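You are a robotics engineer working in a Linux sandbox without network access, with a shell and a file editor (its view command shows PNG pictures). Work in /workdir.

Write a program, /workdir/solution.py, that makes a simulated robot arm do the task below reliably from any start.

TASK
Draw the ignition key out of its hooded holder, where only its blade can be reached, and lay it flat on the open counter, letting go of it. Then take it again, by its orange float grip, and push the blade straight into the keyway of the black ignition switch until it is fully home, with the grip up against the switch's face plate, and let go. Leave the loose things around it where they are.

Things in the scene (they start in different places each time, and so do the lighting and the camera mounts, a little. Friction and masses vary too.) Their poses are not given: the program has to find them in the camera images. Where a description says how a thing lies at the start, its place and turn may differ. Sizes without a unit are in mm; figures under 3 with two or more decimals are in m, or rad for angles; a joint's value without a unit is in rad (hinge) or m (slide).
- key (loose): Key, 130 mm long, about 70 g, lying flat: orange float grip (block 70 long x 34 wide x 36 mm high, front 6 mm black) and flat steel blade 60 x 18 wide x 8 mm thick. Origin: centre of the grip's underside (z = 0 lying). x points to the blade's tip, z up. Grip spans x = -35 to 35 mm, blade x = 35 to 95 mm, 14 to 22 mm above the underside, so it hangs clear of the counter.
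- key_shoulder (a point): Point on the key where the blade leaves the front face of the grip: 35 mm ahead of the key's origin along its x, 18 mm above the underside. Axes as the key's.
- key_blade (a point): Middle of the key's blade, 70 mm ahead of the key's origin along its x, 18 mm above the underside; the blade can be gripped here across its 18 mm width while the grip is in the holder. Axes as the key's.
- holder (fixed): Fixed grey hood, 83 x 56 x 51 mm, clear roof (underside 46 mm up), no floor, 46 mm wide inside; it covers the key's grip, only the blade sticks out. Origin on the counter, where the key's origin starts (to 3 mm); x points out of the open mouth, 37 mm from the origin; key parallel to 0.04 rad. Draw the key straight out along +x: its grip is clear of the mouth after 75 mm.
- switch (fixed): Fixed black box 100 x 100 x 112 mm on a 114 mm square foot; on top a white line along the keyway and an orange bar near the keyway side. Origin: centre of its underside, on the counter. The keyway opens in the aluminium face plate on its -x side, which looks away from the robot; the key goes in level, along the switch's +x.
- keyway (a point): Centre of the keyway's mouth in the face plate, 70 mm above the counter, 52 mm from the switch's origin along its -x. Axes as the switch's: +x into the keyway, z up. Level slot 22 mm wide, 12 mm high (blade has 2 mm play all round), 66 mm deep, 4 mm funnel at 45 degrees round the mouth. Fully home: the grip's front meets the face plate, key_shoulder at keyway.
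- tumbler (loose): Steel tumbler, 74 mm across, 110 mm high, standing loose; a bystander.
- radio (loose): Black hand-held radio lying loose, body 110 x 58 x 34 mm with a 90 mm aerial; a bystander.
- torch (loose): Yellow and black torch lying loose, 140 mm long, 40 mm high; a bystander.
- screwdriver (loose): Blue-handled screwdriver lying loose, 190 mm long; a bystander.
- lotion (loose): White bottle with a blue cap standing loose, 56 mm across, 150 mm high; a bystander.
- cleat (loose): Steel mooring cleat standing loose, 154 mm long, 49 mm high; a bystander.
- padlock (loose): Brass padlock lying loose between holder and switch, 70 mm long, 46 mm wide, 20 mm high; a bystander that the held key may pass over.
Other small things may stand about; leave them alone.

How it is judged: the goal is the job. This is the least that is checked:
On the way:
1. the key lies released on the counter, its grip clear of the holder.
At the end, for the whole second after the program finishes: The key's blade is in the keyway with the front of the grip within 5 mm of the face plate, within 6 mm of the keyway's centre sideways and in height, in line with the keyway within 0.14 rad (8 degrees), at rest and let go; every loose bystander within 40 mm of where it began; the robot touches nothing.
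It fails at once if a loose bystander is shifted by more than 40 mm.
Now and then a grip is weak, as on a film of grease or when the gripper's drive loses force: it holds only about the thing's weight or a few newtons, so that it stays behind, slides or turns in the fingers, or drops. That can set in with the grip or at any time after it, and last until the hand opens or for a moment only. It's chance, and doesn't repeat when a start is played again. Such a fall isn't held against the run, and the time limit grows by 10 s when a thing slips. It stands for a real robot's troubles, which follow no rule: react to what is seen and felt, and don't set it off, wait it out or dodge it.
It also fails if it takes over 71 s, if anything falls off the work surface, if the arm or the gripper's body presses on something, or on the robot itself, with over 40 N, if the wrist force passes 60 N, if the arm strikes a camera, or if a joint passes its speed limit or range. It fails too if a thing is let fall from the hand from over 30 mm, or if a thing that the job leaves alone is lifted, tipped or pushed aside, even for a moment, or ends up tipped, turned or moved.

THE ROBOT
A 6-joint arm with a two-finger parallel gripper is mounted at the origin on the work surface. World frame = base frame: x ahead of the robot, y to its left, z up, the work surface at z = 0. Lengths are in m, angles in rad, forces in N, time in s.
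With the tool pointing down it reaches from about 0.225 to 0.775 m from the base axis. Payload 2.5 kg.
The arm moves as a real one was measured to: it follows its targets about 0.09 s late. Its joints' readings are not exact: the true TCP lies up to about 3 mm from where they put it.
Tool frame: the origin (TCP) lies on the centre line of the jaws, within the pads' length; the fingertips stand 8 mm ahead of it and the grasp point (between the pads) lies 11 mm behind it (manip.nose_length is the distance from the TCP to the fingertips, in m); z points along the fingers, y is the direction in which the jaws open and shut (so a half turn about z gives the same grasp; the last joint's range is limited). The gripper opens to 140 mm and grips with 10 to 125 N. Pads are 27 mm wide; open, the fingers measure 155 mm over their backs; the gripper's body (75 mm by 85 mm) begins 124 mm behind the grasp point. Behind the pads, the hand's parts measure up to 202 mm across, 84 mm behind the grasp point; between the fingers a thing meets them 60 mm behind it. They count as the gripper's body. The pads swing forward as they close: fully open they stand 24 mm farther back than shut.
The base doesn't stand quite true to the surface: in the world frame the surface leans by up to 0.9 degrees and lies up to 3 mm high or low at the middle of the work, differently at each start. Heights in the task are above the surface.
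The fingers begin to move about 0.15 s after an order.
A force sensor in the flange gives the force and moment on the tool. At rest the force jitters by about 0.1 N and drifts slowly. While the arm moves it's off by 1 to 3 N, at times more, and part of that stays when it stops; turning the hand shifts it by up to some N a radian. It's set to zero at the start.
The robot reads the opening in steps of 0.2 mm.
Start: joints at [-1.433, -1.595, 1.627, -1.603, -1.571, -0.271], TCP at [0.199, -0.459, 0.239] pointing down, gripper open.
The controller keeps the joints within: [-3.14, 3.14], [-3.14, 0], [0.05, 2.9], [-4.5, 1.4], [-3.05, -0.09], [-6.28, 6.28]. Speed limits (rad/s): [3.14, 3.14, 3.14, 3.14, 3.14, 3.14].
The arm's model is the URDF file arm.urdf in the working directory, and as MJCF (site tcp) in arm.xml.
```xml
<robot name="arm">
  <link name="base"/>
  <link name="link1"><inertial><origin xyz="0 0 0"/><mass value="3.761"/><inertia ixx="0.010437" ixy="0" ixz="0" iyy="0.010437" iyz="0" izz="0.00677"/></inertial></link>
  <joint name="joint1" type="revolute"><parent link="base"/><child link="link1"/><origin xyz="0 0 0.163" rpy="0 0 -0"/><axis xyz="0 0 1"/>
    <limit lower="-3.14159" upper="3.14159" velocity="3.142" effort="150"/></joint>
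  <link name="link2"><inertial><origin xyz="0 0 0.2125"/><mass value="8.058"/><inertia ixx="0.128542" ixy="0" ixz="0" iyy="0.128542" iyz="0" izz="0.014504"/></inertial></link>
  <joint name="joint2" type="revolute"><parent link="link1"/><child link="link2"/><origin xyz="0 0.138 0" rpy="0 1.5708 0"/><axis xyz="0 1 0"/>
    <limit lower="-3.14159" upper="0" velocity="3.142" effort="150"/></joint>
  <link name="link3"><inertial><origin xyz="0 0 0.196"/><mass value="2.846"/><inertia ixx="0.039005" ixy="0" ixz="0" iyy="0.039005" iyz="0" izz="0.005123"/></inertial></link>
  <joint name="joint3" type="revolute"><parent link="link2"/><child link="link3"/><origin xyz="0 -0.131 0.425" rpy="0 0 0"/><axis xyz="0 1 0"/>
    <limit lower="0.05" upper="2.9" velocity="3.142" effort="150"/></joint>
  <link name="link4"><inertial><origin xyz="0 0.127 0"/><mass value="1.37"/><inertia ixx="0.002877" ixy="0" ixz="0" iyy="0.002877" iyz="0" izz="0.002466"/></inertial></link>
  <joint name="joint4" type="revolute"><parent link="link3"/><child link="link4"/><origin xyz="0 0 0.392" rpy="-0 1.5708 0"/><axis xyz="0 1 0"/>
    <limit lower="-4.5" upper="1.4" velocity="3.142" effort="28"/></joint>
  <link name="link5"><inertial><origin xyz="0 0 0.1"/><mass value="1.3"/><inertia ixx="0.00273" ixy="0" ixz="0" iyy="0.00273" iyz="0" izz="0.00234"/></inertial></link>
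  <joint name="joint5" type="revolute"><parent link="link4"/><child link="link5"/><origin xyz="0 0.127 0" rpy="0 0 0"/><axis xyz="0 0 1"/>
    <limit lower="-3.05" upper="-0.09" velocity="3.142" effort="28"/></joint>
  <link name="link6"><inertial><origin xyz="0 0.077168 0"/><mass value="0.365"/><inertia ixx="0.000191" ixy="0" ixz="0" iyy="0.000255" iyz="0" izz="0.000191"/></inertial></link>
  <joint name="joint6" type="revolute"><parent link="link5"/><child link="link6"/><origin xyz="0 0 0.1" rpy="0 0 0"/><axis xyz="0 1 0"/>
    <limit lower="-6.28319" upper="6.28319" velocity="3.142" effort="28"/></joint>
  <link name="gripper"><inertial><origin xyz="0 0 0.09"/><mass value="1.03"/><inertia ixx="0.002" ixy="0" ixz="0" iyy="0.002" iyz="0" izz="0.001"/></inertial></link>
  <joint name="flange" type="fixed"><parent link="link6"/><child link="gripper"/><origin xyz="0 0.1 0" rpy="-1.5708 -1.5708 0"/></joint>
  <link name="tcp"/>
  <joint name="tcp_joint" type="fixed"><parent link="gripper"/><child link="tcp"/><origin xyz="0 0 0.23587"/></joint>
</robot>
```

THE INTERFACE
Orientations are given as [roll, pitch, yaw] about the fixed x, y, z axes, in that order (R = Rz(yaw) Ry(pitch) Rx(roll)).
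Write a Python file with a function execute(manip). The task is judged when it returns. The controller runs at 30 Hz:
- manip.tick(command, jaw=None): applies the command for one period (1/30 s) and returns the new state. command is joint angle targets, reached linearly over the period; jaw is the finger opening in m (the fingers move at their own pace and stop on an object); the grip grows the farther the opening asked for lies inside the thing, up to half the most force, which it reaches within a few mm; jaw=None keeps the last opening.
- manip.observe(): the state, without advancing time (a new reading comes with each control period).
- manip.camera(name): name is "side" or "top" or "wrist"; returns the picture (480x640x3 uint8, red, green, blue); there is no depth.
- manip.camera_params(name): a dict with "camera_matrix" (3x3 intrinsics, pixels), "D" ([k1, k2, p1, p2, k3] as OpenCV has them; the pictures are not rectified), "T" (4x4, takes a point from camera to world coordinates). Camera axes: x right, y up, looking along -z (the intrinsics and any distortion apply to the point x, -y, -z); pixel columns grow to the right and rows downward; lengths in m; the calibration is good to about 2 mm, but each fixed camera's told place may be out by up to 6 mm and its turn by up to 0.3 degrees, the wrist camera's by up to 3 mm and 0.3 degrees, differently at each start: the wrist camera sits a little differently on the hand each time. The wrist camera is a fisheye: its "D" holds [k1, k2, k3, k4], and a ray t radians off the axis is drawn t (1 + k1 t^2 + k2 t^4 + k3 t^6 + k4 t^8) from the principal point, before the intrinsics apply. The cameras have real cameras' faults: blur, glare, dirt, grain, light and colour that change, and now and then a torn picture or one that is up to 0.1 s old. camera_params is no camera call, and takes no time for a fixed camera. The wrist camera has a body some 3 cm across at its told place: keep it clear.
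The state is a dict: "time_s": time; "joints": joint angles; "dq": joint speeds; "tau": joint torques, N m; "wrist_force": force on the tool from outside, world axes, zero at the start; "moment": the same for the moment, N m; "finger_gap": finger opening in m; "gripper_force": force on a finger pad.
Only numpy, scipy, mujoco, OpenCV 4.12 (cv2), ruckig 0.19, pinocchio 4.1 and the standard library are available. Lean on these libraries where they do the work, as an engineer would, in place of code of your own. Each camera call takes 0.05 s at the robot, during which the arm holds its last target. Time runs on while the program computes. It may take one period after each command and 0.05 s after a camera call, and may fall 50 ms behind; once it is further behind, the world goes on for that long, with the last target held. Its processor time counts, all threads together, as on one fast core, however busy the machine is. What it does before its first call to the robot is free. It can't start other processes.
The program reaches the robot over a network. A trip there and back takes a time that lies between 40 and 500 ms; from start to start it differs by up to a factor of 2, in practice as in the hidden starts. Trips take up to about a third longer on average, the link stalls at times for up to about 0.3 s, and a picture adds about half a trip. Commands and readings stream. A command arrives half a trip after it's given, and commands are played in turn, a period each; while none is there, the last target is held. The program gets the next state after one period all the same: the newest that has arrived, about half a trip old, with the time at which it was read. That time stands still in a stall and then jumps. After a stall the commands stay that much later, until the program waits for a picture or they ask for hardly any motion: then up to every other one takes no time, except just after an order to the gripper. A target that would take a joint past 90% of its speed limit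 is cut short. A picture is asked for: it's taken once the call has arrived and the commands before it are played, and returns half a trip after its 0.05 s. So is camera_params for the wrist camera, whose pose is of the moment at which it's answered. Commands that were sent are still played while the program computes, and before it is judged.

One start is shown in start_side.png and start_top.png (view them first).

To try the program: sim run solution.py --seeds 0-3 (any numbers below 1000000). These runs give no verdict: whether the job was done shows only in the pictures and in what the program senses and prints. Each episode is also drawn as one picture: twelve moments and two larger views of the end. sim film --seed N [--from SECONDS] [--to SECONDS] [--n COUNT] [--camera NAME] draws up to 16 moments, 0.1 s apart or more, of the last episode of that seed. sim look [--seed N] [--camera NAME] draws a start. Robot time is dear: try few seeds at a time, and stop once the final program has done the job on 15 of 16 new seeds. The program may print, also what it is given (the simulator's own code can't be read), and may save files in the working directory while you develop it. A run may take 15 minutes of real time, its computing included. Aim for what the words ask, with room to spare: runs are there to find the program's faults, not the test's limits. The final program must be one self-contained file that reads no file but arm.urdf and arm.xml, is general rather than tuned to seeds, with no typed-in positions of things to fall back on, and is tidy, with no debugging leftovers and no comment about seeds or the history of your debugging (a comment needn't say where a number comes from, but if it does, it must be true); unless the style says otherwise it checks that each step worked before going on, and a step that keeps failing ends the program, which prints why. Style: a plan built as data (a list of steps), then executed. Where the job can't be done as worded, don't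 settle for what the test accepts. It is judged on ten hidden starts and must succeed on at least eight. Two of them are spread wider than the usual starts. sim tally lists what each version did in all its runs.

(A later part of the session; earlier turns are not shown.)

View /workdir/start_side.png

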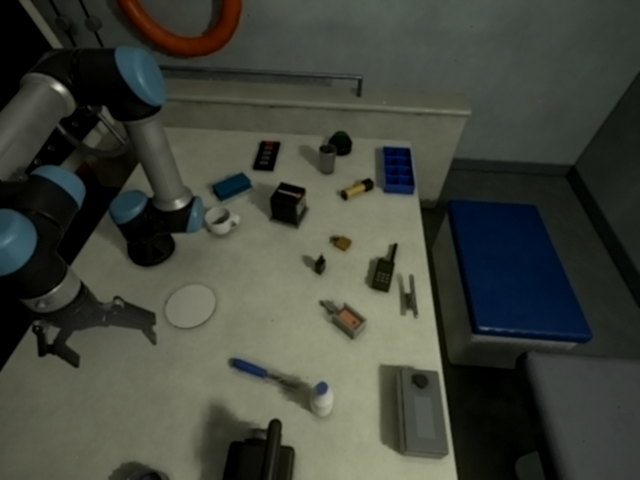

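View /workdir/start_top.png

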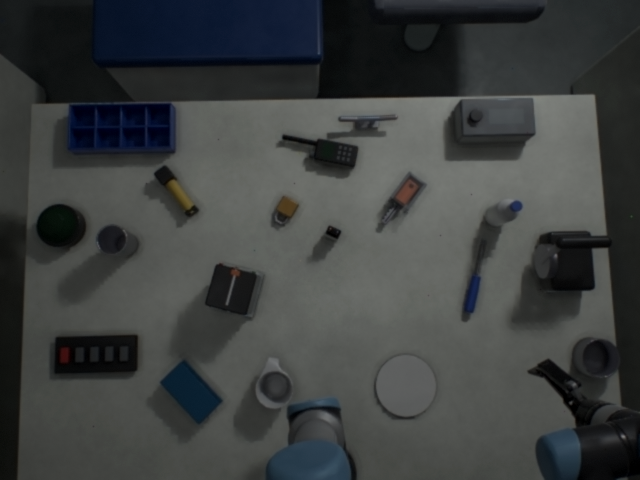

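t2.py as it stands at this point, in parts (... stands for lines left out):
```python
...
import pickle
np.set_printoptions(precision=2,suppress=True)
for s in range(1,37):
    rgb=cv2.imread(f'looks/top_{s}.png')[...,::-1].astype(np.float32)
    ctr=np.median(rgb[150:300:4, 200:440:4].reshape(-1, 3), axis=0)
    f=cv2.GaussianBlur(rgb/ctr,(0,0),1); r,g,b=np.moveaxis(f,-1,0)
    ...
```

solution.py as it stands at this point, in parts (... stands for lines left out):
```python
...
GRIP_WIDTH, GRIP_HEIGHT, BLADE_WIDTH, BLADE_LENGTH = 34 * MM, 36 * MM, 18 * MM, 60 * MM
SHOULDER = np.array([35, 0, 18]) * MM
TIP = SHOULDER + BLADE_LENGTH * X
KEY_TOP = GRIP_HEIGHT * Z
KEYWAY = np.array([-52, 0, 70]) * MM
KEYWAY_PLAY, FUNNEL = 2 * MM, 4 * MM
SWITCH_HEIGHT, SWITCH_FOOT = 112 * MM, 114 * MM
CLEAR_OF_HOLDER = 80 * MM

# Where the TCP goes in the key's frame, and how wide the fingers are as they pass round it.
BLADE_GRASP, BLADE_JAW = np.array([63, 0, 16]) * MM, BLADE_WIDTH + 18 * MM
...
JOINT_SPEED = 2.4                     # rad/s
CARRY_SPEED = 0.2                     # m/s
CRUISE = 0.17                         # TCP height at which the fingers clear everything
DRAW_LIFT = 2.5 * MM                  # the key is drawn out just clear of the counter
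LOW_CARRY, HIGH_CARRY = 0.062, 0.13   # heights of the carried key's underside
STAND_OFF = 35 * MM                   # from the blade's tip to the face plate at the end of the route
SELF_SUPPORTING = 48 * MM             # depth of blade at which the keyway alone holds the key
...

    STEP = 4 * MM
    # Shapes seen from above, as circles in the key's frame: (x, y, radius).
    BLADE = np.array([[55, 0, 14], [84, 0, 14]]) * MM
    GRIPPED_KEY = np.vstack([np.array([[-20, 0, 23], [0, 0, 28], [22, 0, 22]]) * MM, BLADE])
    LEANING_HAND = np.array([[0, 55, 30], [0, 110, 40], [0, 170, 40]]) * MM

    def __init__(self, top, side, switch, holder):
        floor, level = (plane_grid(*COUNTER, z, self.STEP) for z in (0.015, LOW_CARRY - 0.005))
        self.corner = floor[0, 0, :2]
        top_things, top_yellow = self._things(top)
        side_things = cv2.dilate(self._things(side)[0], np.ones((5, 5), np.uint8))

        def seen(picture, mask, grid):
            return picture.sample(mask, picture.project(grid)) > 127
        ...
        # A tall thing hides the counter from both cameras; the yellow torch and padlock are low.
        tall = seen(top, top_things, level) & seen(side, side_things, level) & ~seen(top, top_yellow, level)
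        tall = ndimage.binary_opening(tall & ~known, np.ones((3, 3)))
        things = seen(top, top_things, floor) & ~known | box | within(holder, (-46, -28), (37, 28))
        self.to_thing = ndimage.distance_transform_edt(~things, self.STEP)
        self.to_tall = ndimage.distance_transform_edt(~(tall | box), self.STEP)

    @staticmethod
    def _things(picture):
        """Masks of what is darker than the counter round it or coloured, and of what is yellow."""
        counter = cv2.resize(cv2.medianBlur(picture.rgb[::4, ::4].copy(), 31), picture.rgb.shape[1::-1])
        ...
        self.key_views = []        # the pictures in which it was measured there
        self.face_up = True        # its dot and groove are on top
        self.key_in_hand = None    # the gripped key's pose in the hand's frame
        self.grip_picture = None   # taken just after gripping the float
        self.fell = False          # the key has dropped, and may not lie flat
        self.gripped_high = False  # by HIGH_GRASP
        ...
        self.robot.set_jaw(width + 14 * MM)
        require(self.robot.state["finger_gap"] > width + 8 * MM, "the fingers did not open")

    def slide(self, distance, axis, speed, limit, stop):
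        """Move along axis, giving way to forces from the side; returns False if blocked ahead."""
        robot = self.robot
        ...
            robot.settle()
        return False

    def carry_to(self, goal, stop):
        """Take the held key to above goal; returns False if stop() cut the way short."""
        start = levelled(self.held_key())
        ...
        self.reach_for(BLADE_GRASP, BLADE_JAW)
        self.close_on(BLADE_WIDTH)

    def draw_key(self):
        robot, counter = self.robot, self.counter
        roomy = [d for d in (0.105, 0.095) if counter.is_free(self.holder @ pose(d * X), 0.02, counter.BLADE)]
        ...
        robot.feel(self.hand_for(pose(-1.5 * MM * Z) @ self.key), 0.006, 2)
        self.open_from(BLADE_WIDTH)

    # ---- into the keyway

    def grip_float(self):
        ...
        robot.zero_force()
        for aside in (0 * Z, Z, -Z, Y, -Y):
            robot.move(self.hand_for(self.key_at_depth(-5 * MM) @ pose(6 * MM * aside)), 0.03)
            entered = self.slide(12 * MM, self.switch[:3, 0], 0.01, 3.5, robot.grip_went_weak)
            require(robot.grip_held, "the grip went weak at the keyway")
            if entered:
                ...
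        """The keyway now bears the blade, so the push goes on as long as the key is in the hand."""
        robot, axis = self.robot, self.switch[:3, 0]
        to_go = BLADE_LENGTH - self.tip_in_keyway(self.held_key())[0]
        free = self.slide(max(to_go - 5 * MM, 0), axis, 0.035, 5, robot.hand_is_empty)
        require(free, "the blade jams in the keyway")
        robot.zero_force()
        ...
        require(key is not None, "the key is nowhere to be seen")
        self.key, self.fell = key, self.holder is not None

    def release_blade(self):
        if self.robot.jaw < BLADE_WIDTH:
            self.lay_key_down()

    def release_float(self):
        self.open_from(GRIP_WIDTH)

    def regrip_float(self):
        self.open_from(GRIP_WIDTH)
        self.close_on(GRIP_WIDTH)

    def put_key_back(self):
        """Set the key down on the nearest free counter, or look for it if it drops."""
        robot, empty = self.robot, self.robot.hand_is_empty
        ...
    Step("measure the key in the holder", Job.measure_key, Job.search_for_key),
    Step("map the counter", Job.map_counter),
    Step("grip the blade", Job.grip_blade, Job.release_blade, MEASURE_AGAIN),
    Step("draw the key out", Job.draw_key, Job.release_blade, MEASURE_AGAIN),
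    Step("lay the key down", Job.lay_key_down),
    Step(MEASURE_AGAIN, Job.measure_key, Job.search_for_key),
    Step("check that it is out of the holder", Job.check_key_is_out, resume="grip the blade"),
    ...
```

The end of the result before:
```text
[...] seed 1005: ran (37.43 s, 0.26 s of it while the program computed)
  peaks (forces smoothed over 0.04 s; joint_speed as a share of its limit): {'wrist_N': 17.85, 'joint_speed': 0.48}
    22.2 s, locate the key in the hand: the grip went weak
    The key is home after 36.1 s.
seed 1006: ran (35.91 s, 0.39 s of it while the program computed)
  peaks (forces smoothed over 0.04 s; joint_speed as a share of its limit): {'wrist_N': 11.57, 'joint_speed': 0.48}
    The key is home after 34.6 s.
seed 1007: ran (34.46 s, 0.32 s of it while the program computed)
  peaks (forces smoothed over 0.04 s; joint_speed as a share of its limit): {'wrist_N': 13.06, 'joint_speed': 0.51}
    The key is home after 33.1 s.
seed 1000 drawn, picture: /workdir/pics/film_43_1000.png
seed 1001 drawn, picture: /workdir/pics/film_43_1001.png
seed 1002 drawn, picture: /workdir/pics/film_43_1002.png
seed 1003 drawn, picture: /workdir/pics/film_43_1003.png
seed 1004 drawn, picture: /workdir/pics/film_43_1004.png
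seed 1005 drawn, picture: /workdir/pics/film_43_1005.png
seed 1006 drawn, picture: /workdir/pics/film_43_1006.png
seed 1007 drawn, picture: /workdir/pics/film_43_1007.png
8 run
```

```bash
cd /workdir; sim run solution.py --seeds 1008-1015 | grep -v "^  printed\|drawn"; sim film --seed 1002 --from 0 --to 55 --n 2 --camera top; python3 -c "
import cv2,glob
f=sorted(glob.glob('pics/part_*_1002.png'))[-1]; print(f,cv2.imread(f).shape, cv2.imread('pics/film_43_1002.png').shape)"
```

View /workdir/pics/film_43_1002.png

```text
seed 1008: ran (34.63 s, 0.35 s of it while the program computed)
  peaks (forces smoothed over 0.04 s; joint_speed as a share of its limit): {'wrist_N': 12.77, 'joint_speed': 0.61}
    The key is home after 33.3 s.
seed 1009: ran (34.36 s, 0.3 s of it while the program computed)
  peaks (forces smoothed over 0.04 s; joint_speed as a share of its limit): {'wrist_N': 10.43, 'joint_speed': 0.45}
    The key is home after 33.0 s.
seed 1010: ran (38.42 s, 0.35 s of it while the program computed)
  peaks (forces smoothed over 0.04 s; joint_speed as a share of its limit): {'wrist_N': 13.43, 'joint_speed': 0.6}
    The key is home after 37.1 s.
seed 1011: ran (37.27 s, 0.28 s of it while the program computed)
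  peaks (forces smoothed over 0.04 s; joint_speed as a share of its limit): {'wrist_N': 10.18, 'joint_speed': 0.42}
    21.8 s, locate the key in the hand: the grip went weak
    The key is home after 35.9 s.
seed 1012: ran (35.49 s, 0.28 s of it while the program computed)
  peaks (forces smoothed over 0.04 s; joint_speed as a share of its limit): {'wrist_N': 10.4, 'joint_speed': 0.56}
    The key is home after 34.2 s.
seed 1013: ran (37.36 s, 0.53 s of it while the program computed)
  peaks (forces smoothed over 0.04 s; joint_speed as a share of its limit): {'wrist_N': 9.83, 'joint_speed': 0.52}
    The key is home after 36.0 s.
seed 1014: ran (35.77 s, 0.21 s of it while the program computed)
  peaks (forces smoothed over 0.04 s; joint_speed as a share of its limit): {'wrist_N': 10.35, 'joint_speed': 0.54}
    The key is home after 34.4 s.
seed 1015: ran (36.42 s, 0.36 s of it while the program computed)
  peaks (forces smoothed over 0.04 s; joint_speed as a share of its limit): {'wrist_N': 9.7, 'joint_speed': 0.48}
    The key is home after 35.1 s.
8 run
picture: /workdir/pics/part_3_1002.png
pics/part_3_1002.png (450, 1200, 3) (1125, 1200, 3)
```

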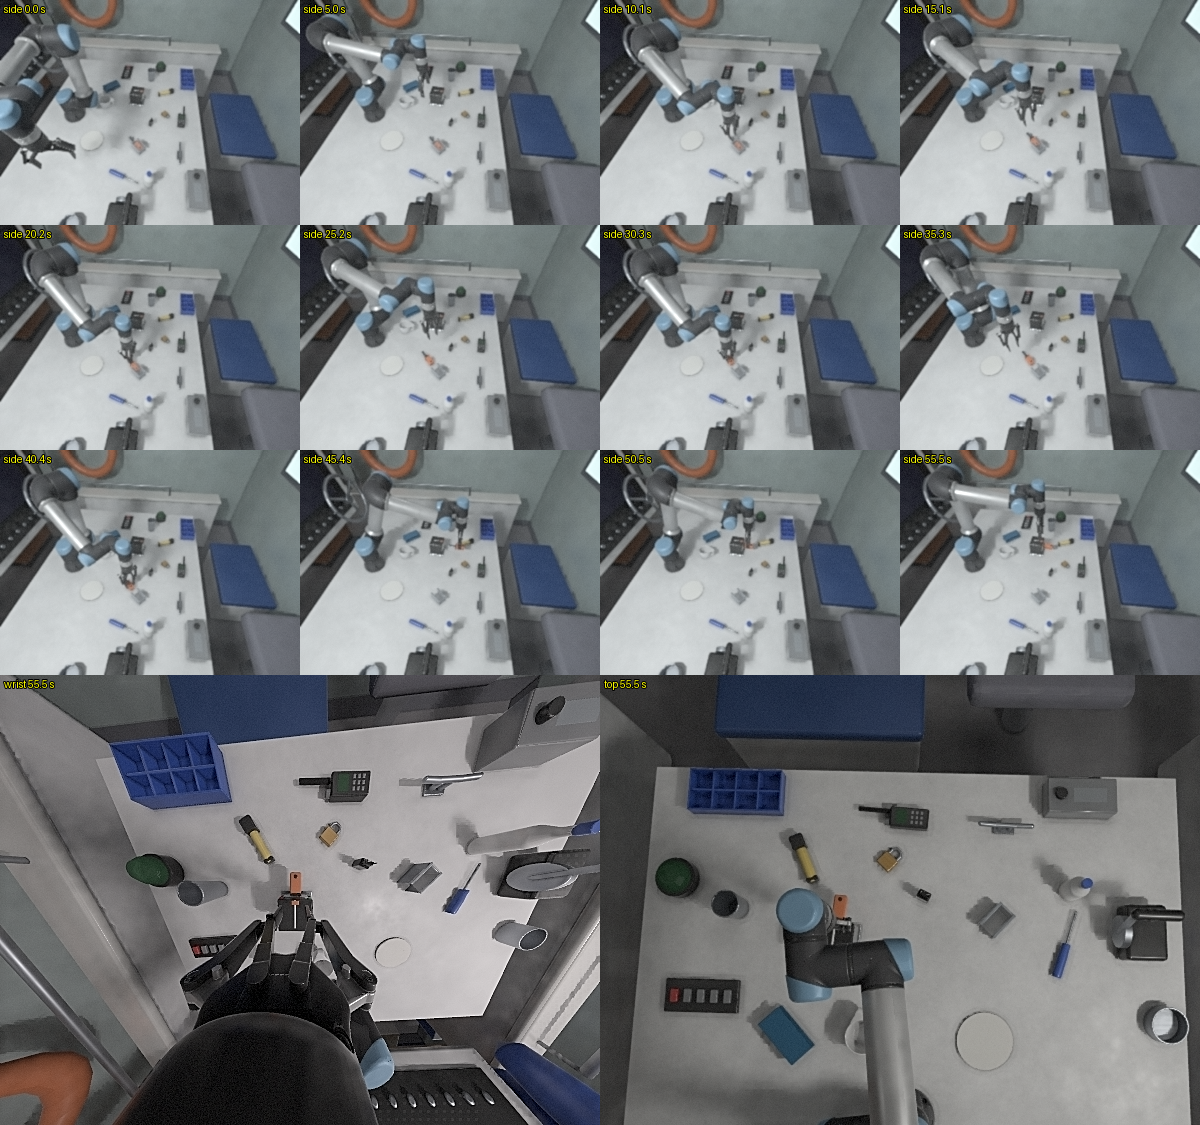

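```bash
cd /workdir; mkdir -p chk; for s in $(seq 1000 1015); do f=$(sim film --seed $s --n 2 --camera top | awk '{print $2}'); cp $f chk/$s.png; done; python3 - <<'E'
import cv2,glob,numpy as np
A=[];B=[]
for s in range(1000,1016):
    im=cv2.imread(f'chk/{s}.png'); a,b=(cv2.cvtColor(x,cv2.COLOR_BGR2GRAY).astype(np.float32)[80:330,60:540] for x in (im[:,:600],im[:,600:]))
    a,b=(np.clip(x*160/np.median(x),0,255) for x in (a,b)); o=np.dstack([b,b,a]).astype(np.uint8); cv2.putText(o,str(s),(4,16),0,.55,(0,255,255),2); A.append(o)
    f=cv2.imread(glob.glob(f'pics/film_*_{s}.png')[0]); B.append(cv2.resize(f[855:945,255:335],None,fx=3,fy=3,interpolation=cv2.INTER_CUBIC))
cv2.imwrite('m.png',np.vstack([np.hstack(A[i:i+4]) for i in range(0,16,4)])); cv2.imwrite('m2.png',np.vstack([np.hstack(B[i:i+8]) for i in (0,8)]))
E
sim film --seed 1002 --from 30 --to 34.5 --n 12 --camera wrist; sim tally solution.py | tail
```

View /workdir/m.png

View /workdir/m2.png

```text
picture: /workdir/pics/part_20_1002.png
version 12, dev45.py: 1 runs, on seeds 45; peak wrist force 43 N, highest fall 6 mm, largest shift of a thing to be left alone 8 mm
version 13, dev46.py: 1 runs, on seeds 46; peak wrist force 23 N, highest fall 4 mm, largest shift of a thing to be left alone 0 mm
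version 14, dev47.py: 1 runs, on seeds 47; peak wrist force 11 N, highest fall 37 mm, largest shift of a thing to be left alone 0 mm
version 15, dev.py: 3 runs, on seeds 42,48-49; peak wrist force 14 N, highest fall 1 mm, largest shift of a thing to be left alone 0 mm
version 16, dev.py: 1 runs, on seeds 50; peak wrist force 31 N, highest fall 14 mm, largest shift of a thing to be left alone 0 mm
version 17, dev2.py: 1 runs, on seeds 51; peak wrist force 10 N, highest fall 1 mm, largest shift of a thing to be left alone 0 mm
version 18, dev3.py: 2 runs, on seeds 35,52; peak wrist force 10 N, highest fall 36 mm, largest shift of a thing to be left alone 0 mm
version 19, dev.py: 1 runs, on seeds 50; peak wrist force 11 N, highest fall 17 mm, largest shift of a thing to be left alone 0 mm
version 20, dev2.py: 1 runs, on seeds 53; peak wrist force 10 N, highest fall 1 mm, largest shift of a thing to be left alone 0 mm
version 21, solution.py as it stands: 16 runs, on seeds 1000-1015; peak wrist force 26 N, highest fall 2 mm, largest shift of a thing to be left alone 116 mm
```

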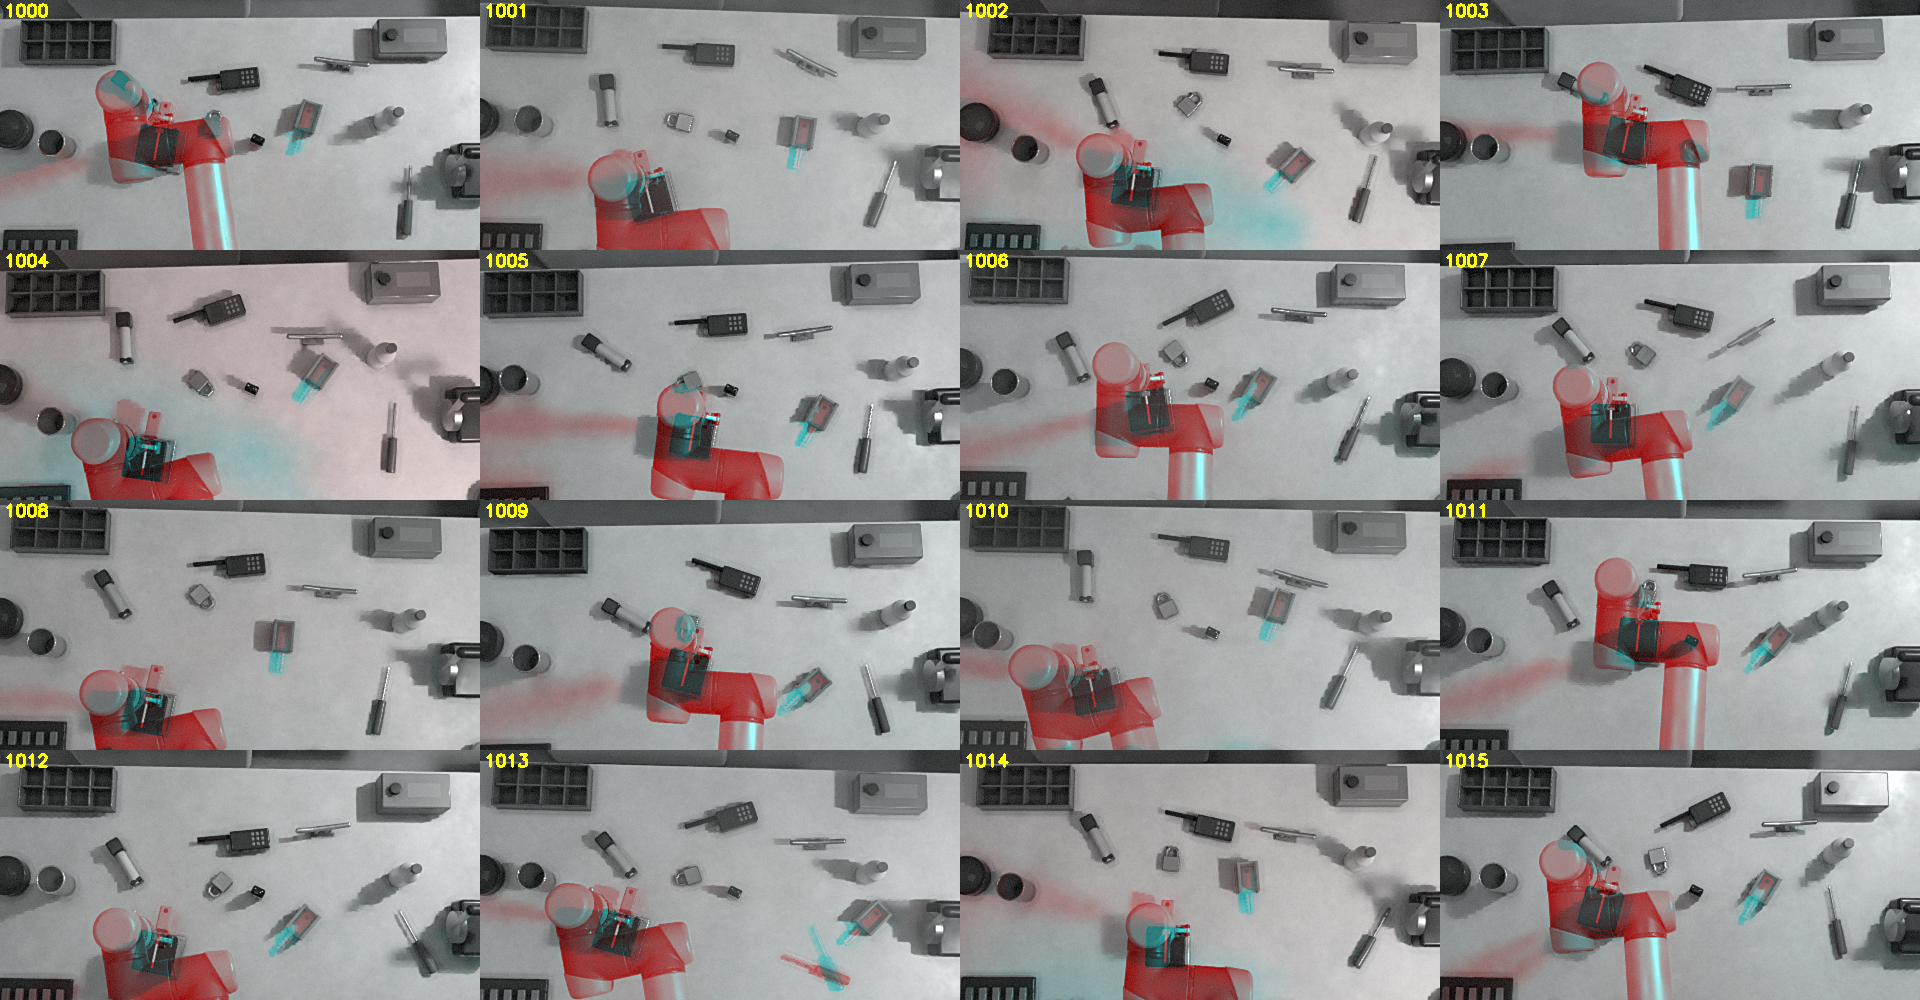

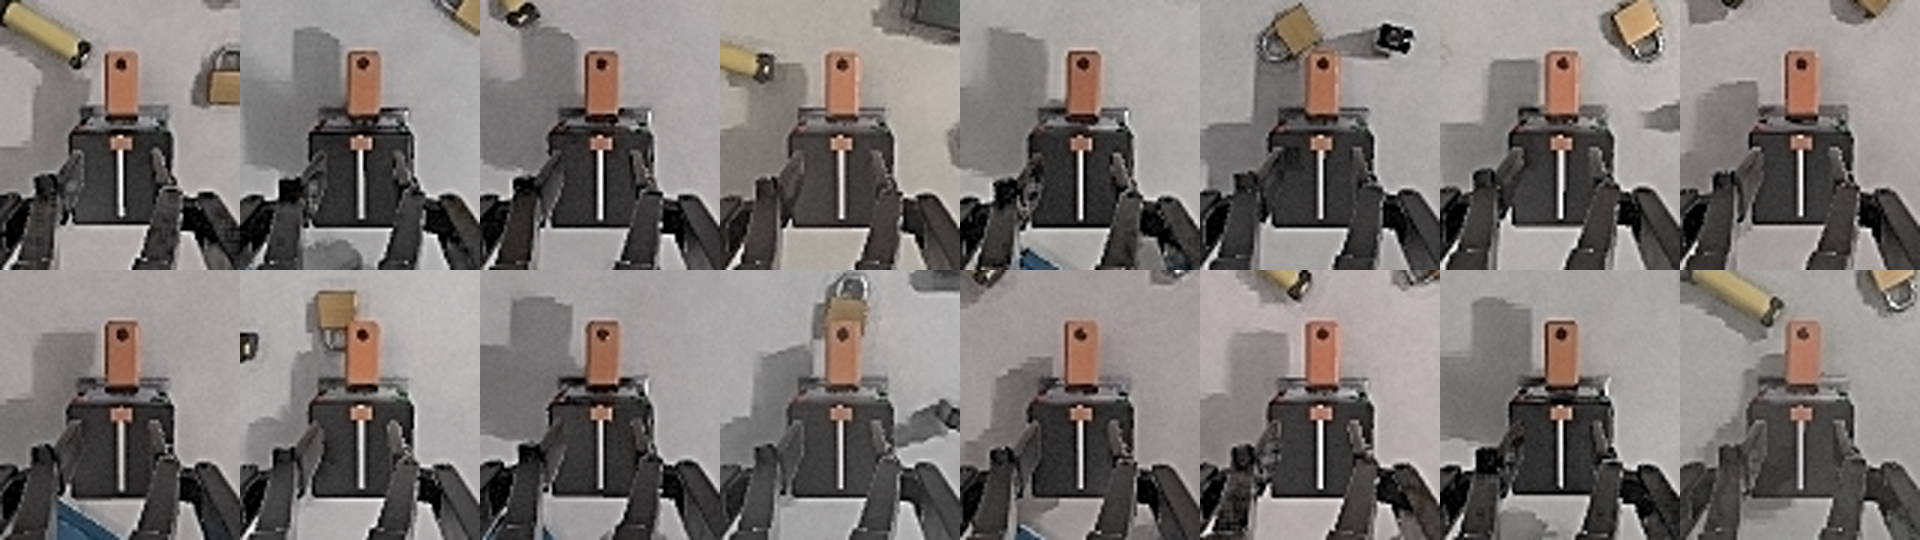

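```bash
cd /workdir; sim tally | cut -c1-200; sim film --seed 1013 --from 9 --to 16 --n 8 --camera wrist; f=$(sim look --seed 1013 --camera top | awk '{print $2}'); cp $f looks/top_1013.png; python3 -c "
import cv2
cv2.imwrite('m.png',cv2.resize(cv2.imread('looks/top_1013.png')[200:380,400:560],None,fx=5,fy=5,interpolation=cv2.INTER_CUBIC))"; cp $(ls -t pics/part_*_1013.png | head -1) m2.png
```

View /workdir/m.png

View /workdir/m2.png

```text
versions 1-9: 21 runs
version 10, dev43.py: 1 runs, on seeds 43; peak wrist force 10 N, highest fall 1 mm, largest shift of a thing to be left alone 0 mm
version 11, dev44.py: 1 runs, on seeds 44; peak wrist force 12 N, highest fall 3 mm, largest shift of a thing to be left alone 0 mm
version 12, dev45.py: 1 runs, on seeds 45; peak wrist force 43 N, highest fall 6 mm, largest shift of a thing to be left alone 8 mm
version 13, dev46.py: 1 runs, on seeds 46; peak wrist force 23 N, highest fall 4 mm, largest shift of a thing to be left alone 0 mm
version 14, dev47.py: 1 runs, on seeds 47; peak wrist force 11 N, highest fall 37 mm, largest shift of a thing to be left alone 0 mm
version 15, dev.py: 3 runs, on seeds 42,48-49; peak wrist force 14 N, highest fall 1 mm, largest shift of a thing to be left alone 0 mm
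version 16, dev.py: 1 runs, on seeds 50; peak wrist force 31 N, highest fall 14 mm, largest shift of a thing to be left alone 0 mm
version 17, dev2.py: 1 runs, on seeds 51; peak wrist force 10 N, highest fall 1 mm, largest shift of a thing to be left alone 0 mm
version 18, dev3.py: 2 runs, on seeds 35,52; peak wrist force 10 N, highest fall 36 mm, largest shift of a thing to be left alone 0 mm
version 19, dev.py: 1 runs, on seeds 50; peak wrist force 11 N, highest fall 17 mm, largest shift of a thing to be left alone 0 mm
version 20, dev2.py: 1 runs, on seeds 53; peak wrist force 10 N, highest fall 1 mm, largest shift of a thing to be left alone 0 mm
version 21, solution.py as it stands: 16 runs, on seeds 1000-1015; peak wrist force 26 N, highest fall 2 mm, largest shift of a thing to be left alone 116 mm
picture: /workdir/pics/part_21_1013.png
```

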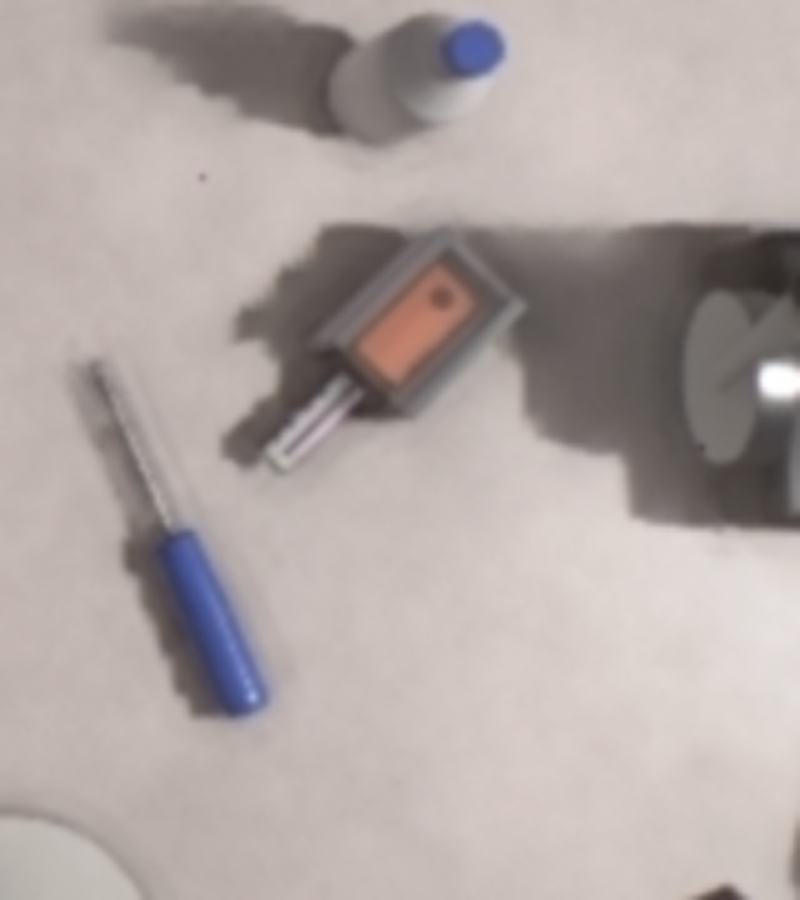

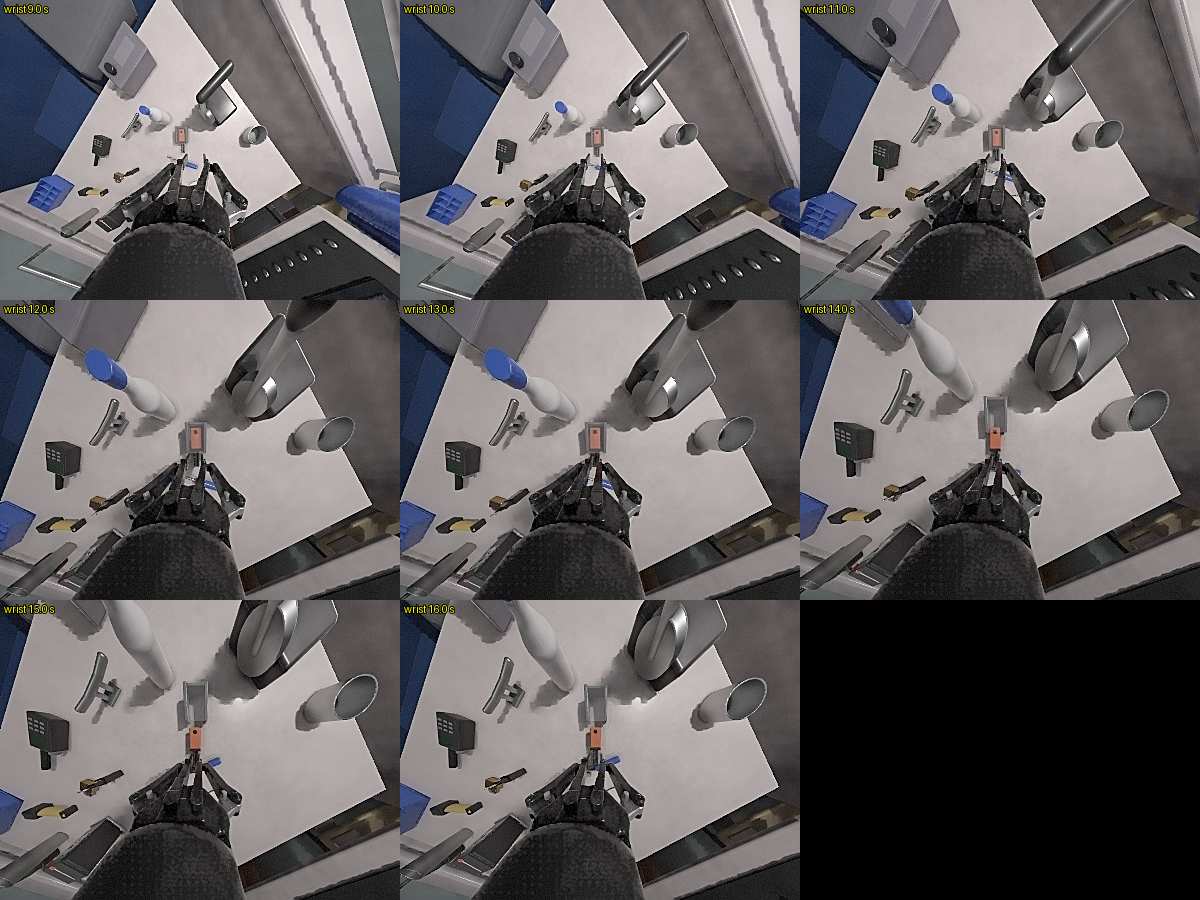

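```bash
cd /workdir; cp solution.py v2.py; cat > ed14.py <<'E'
exec(open('edlib.py').read())
rep("BLADE = np.array([[55, 0, 14], [84, 0, 14]]) * MM\n    GRIPPED_KEY = np.vstack([np.array([[-20, 0, 23], [0, 0, 28], [22, 0, 22]]) * MM, BLADE])",
"GRIPPED_KEY = np.array([[-20, 0, 23], [0, 0, 28], [22, 0, 22], [55, 0, 14], [84, 0, 14]]) * MM\n    GRIPPED_BLADE = np.array([[63, 0, 22], [84, 0, 14]]) * MM")
rep('''        top_things, top_yellow = self._things(top)
        side_things = cv2.dilate(self._things(side)[0], np.ones((5, 5), np.uint8))
''','''        top_things, top_yellow, top_thin = self._masks(top)
        side_things = cv2.dilate(self._masks(side)[0], np.ones((5, 5), np.uint8))
''')
rep("things = seen(top, top_things, floor)","things = seen(top, top_things | top_thin, floor)")
between("    def _things(picture)","    def room(",'''    def _masks(picture):
        """What is coloured or darker than the counter round it, what is yellow, and what is thin."""
        counter = cv2.resize(cv2.medianBlur(picture.rgb[::4, ::4].copy(), 31), picture.rgb.shape[1::-1])
        r, g, b = cv2.split(cv2.GaussianBlur(picture.rgb, (0, 0), 1) / (counter + np.float32(1)))
        thing = (g < 0.62) | (np.abs(r - b) > 0.15)
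        yellow = ndimage.binary_dilation(g - b > 0.12, np.ones((5, 5)))
        lines, _ = ndimage.label(cv2.morphologyEx(g, cv2.MORPH_BLACKHAT, np.ones((7, 7))) > 0.1)
        thin = (lines > 0) & (np.bincount(lines.ravel())[lines] > 25)
        return [mask.astype(np.uint8) * 255 for mask in (thing, yellow, thin)]

''')
between("    def slide(self","    def carry_to",'''    def slide(self, goals, axis, speed, limit, stop):
        """Move the hand through goals, giving way to forces across axis; returns False if blocked."""
        robot, given, tries = self.robot, np.zeros(3), 0
        for goal in goals:
            while force := robot.feel(pose(given) @ goal, speed, limit, stop):
                aside = force - np.dot(force, axis) * axis
                tries += 1
                if tries > 5 or np.linalg.norm(aside) < max(1.0, 0.2 * np.linalg.norm(force)):
                    return False
                step = 1.5 * MM * aside / np.linalg.norm(aside)
                given += step
                robot.move(pose(step) @ robot.target, 0.02)
                robot.settle()
            if stop():
                break
        return True

    def push(self, distance, speed, limit, stop):
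        """Slide the key along the keyway's axis."""
        axis = self.switch[:3, 0]
        return self.slide([pose(distance * axis) @ self.robot.target], axis, speed, limit, stop)

''')
rep("self.slide(12 * MM, self.switch[:3, 0], 0.01,","self.push(12 * MM, 0.01,")
rep("self.slide(max(to_go - 5 * MM, 0), axis, 0.035,","self.push(max(to_go - 5 * MM, 0), 0.035,")
between("    def draw_key(self)","    # ---- into the keyway",'''    def clear_stroke(self):
        """The longest draw with nothing in its way or where it ends, or None."""
        for stroke, margin in ((0.105, 0.015), (0.095, 0.01), (0.086, 0.003)):
            way = [self.holder @ pose(d * X) for d in np.linspace(0.03, stroke, 8)]
            if all(self.counter.is_free(key, margin, CounterMap.GRIPPED_BLADE) for key in way):
                return stroke
        return None

    def way_out(self):
        """Key poses that lead out of the holder.

        If something lies in the way, the key tips up about its heel as far as the roof allows,
        so that blade and fingers pass over it.
        """
        drawn = relative(self.holder, self.key)[0, 3]

        def at(stroke, tilt):
            shift = pose((stroke - drawn) * self.holder[:3, 0] + DRAW_LIFT * Z)
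            return shift @ self.key @ pose(HEEL, pitch=-tilt) @ pose(-HEEL)
        stroke = self.clear_stroke()
        if stroke:
            return [at(drawn, 0), at(stroke, 0)]
        strokes = [drawn] + [d for d in (0.025, 0.045, 0.06, 0.095) if d > drawn + 5 * MM]
        return [at(d, ROOF_PLAY / max(HOLDER_DEPTH - d, 0.015)) for d in strokes]

    def draw_key(self):
        robot = self.robot
        self.draw_path = [self.hand_for(key) for key in self.way_out()]
        robot.move(self.draw_path[0], 0.05)
        robot.settle()
        robot.zero_force()
        free = self.slide(self.draw_path[1:], self.holder[:3, 0], 0.08, 7, robot.grip_went_weak)
        require(free, "the key sticks in the holder")
        require(robot.grip_held, "the grip on the blade went weak")

    def lay_key_on_free_counter(self):
        robot = self.robot
        if self.clear_stroke() is None:
            key = levelled(self.held_key(), HEEL)
            _, place = self.counter.free_place(key, yaw_of(key), np.vstack([CounterMap.GRIPPED_KEY,
                                                                           CounterMap.GRIPPED_BLADE]))
            self.key[2, 3] = place[2, 3] = self.counter_height(place)
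            if self.carry_to(place, robot.hand_is_empty):
                robot.settle()
                robot.zero_force()
                robot.feel(self.hand_for(pose(8 * MM * Z) @ place), 0.06, 15, robot.hand_is_empty)
            self.fell = not robot.grip_held
        self.lay_key_down()

    def lay_key_down(self):
        robot = self.robot
        robot.settle()
        robot.zero_force()
        self.key = at_height(self.held_key(), self.key[2, 3])
        for above, speed in ((3 * MM, 0.02), (-2 * MM, 0.006)):
            goal = self.hand_for(pose(above * Z) @ self.key)
            if robot.hand_is_empty() or (goal[2, 3] < robot.target[2, 3] and robot.feel(goal, speed, 2.5)):
                break
        self.open_from(BLADE_WIDTH)

''')
between("    def release_blade","    def release_float",'''    def release_blade(self):
        self.open_from(BLADE_WIDTH)

    def abandon_draw(self):
        """Lay the key down where it is or, if things lie in the way, back where it was."""
        robot, axis = self.robot, self.holder[:3, 0]
        if self.clear_stroke() is None:
            passed = [hand for hand in self.draw_path if (hand - robot.target)[:3, 3] @ axis < 0]
            self.slide(passed[::-1], axis, 0.06, 10, robot.hand_is_empty)
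        self.lay_key_down()

''')
rep('Job.draw_key, Job.release_blade','Job.draw_key, Job.abandon_draw')
rep('Step("lay the key down", Job.lay_key_down)','Step("lay the key down", Job.lay_key_on_free_counter)')
rep('''KEY_TOP = GRIP_HEIGHT * Z
''','''KEY_TOP = GRIP_HEIGHT * Z
HEEL = np.array([-35, 0, 0]) * MM
''')
rep('''CLEAR_OF_HOLDER = 80 * MM
''','''HOLDER_DEPTH, CLEAR_OF_HOLDER = 75 * MM, 80 * MM
''')
rep('''DRAW_LIFT = 2.5 * MM                  # the key is drawn out just clear of the counter
''','''DRAW_LIFT = 2 * MM                    # the key is drawn out just clear of the counter
ROOF_PLAY = 4.5 * MM                  # further room under the roof that a tilted key may use
''')
rep('''        self.grip_picture = None ''','''        self.draw_path = []        # hand poses that lead out of the holder
        self.grip_picture = None ''')
done()
E
python3 ed14.py; cat > t18.py <<'E'
from solution import *
import pickle,glob
ims=[]
def one(name,top,side,S,Hd):
    j=Job(None); j.holder=Hd; j.switch=S; j.counter=c=CounterMap(top,side,S,Hd); st=j.clear_stroke(); print(name,st,end=' | ')
    g=plane_grid((.09,0),(.15,.1),.015,.0015); W=apply(Hd,g); im=top.sample(top.rgb,top.project(W))[...,::-1].astype(float); im=np.clip(im*160/np.median(im),0,255)
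    cell=np.clip(np.rint((W[...,:2]-c.corner)/c.STEP).astype(int),0,np.array(c.to_thing.shape)-1); im[c.to_thing[cell[...,0],cell[...,1]]==0,2]=255
    im=im.astype(np.uint8).copy(); cv2.putText(im,f'{name} {st}',(2,12),0,.38,(0,255,255)); ims.append(im)
for f in sorted(glob.glob('d/r_*')):
    pics,log,K,S,Hd=pickle.load(open(f,'rb'))
    if Hd is None: continue
    top,side=Picture(*pics[0][2:5]),Picture(*pics[1][2:5]); ft=spot_switch(top,COUNTER)
    if ft is not None: top.T=pose([*(S-ft)[:2,3],0])@top.T
    one(f[4:-4],top,side,S,Hd)
for s in [1013]+list(range(1,37)):
    v=Picture(cv2.imread(f'looks/top_{s}.png')[...,::-1].copy(),*pics[0][3:5]); one(str(s),v,side,spot_switch(v,COUNTER),spot_key(v,COUNTER))
ims+=[0*ims[0]]*(-len(ims)%14); cv2.imwrite('m.png',np.vstack([np.hstack(ims[i:i+14]) for i in range(0,len(ims),14)]))
E
python3 t18.py
```

View /workdir/m.png

```text
343_259 0.086 | 371_250 None | 372_286 None | 378_328 None | 391_249 None | 396_302 None | 409_231 0.086 | 420_261 None | 425_135 0.105 | 425_205 None | 444_200 0.105 | 448_248 0.105 | 459_258 None | 460_155 None | 480_224 0.105 | 485_240 0.105 | 492_151 None | 494_114 0.086 | 509_176 None | 510_88 0.105 | 516_160 None | 529_263 0.105 | 538_81 None | 561_201 0.105 | 1013 None | 1 0.105 | 2 None | 3 None | 4 0.105 | 5 0.105 | 6 None | 7 None | 8 None | 9 0.105 | 10 None | 11 0.086 | 12 0.086 | 13 0.105 | 14 0.105 | 15 0.105 | 16 0.105 | 17 None | 18 None | 19 0.105 | 20 None | 21 0.105 | 22 None | 23 None | 24 None | 25 0.105 | 26 0.105 | 27 None | 28 None | 29 None | 30 0.105 | 31 None | 32 None | 33 None | 34 None | 35 0.105 | 36 0.105 |
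```

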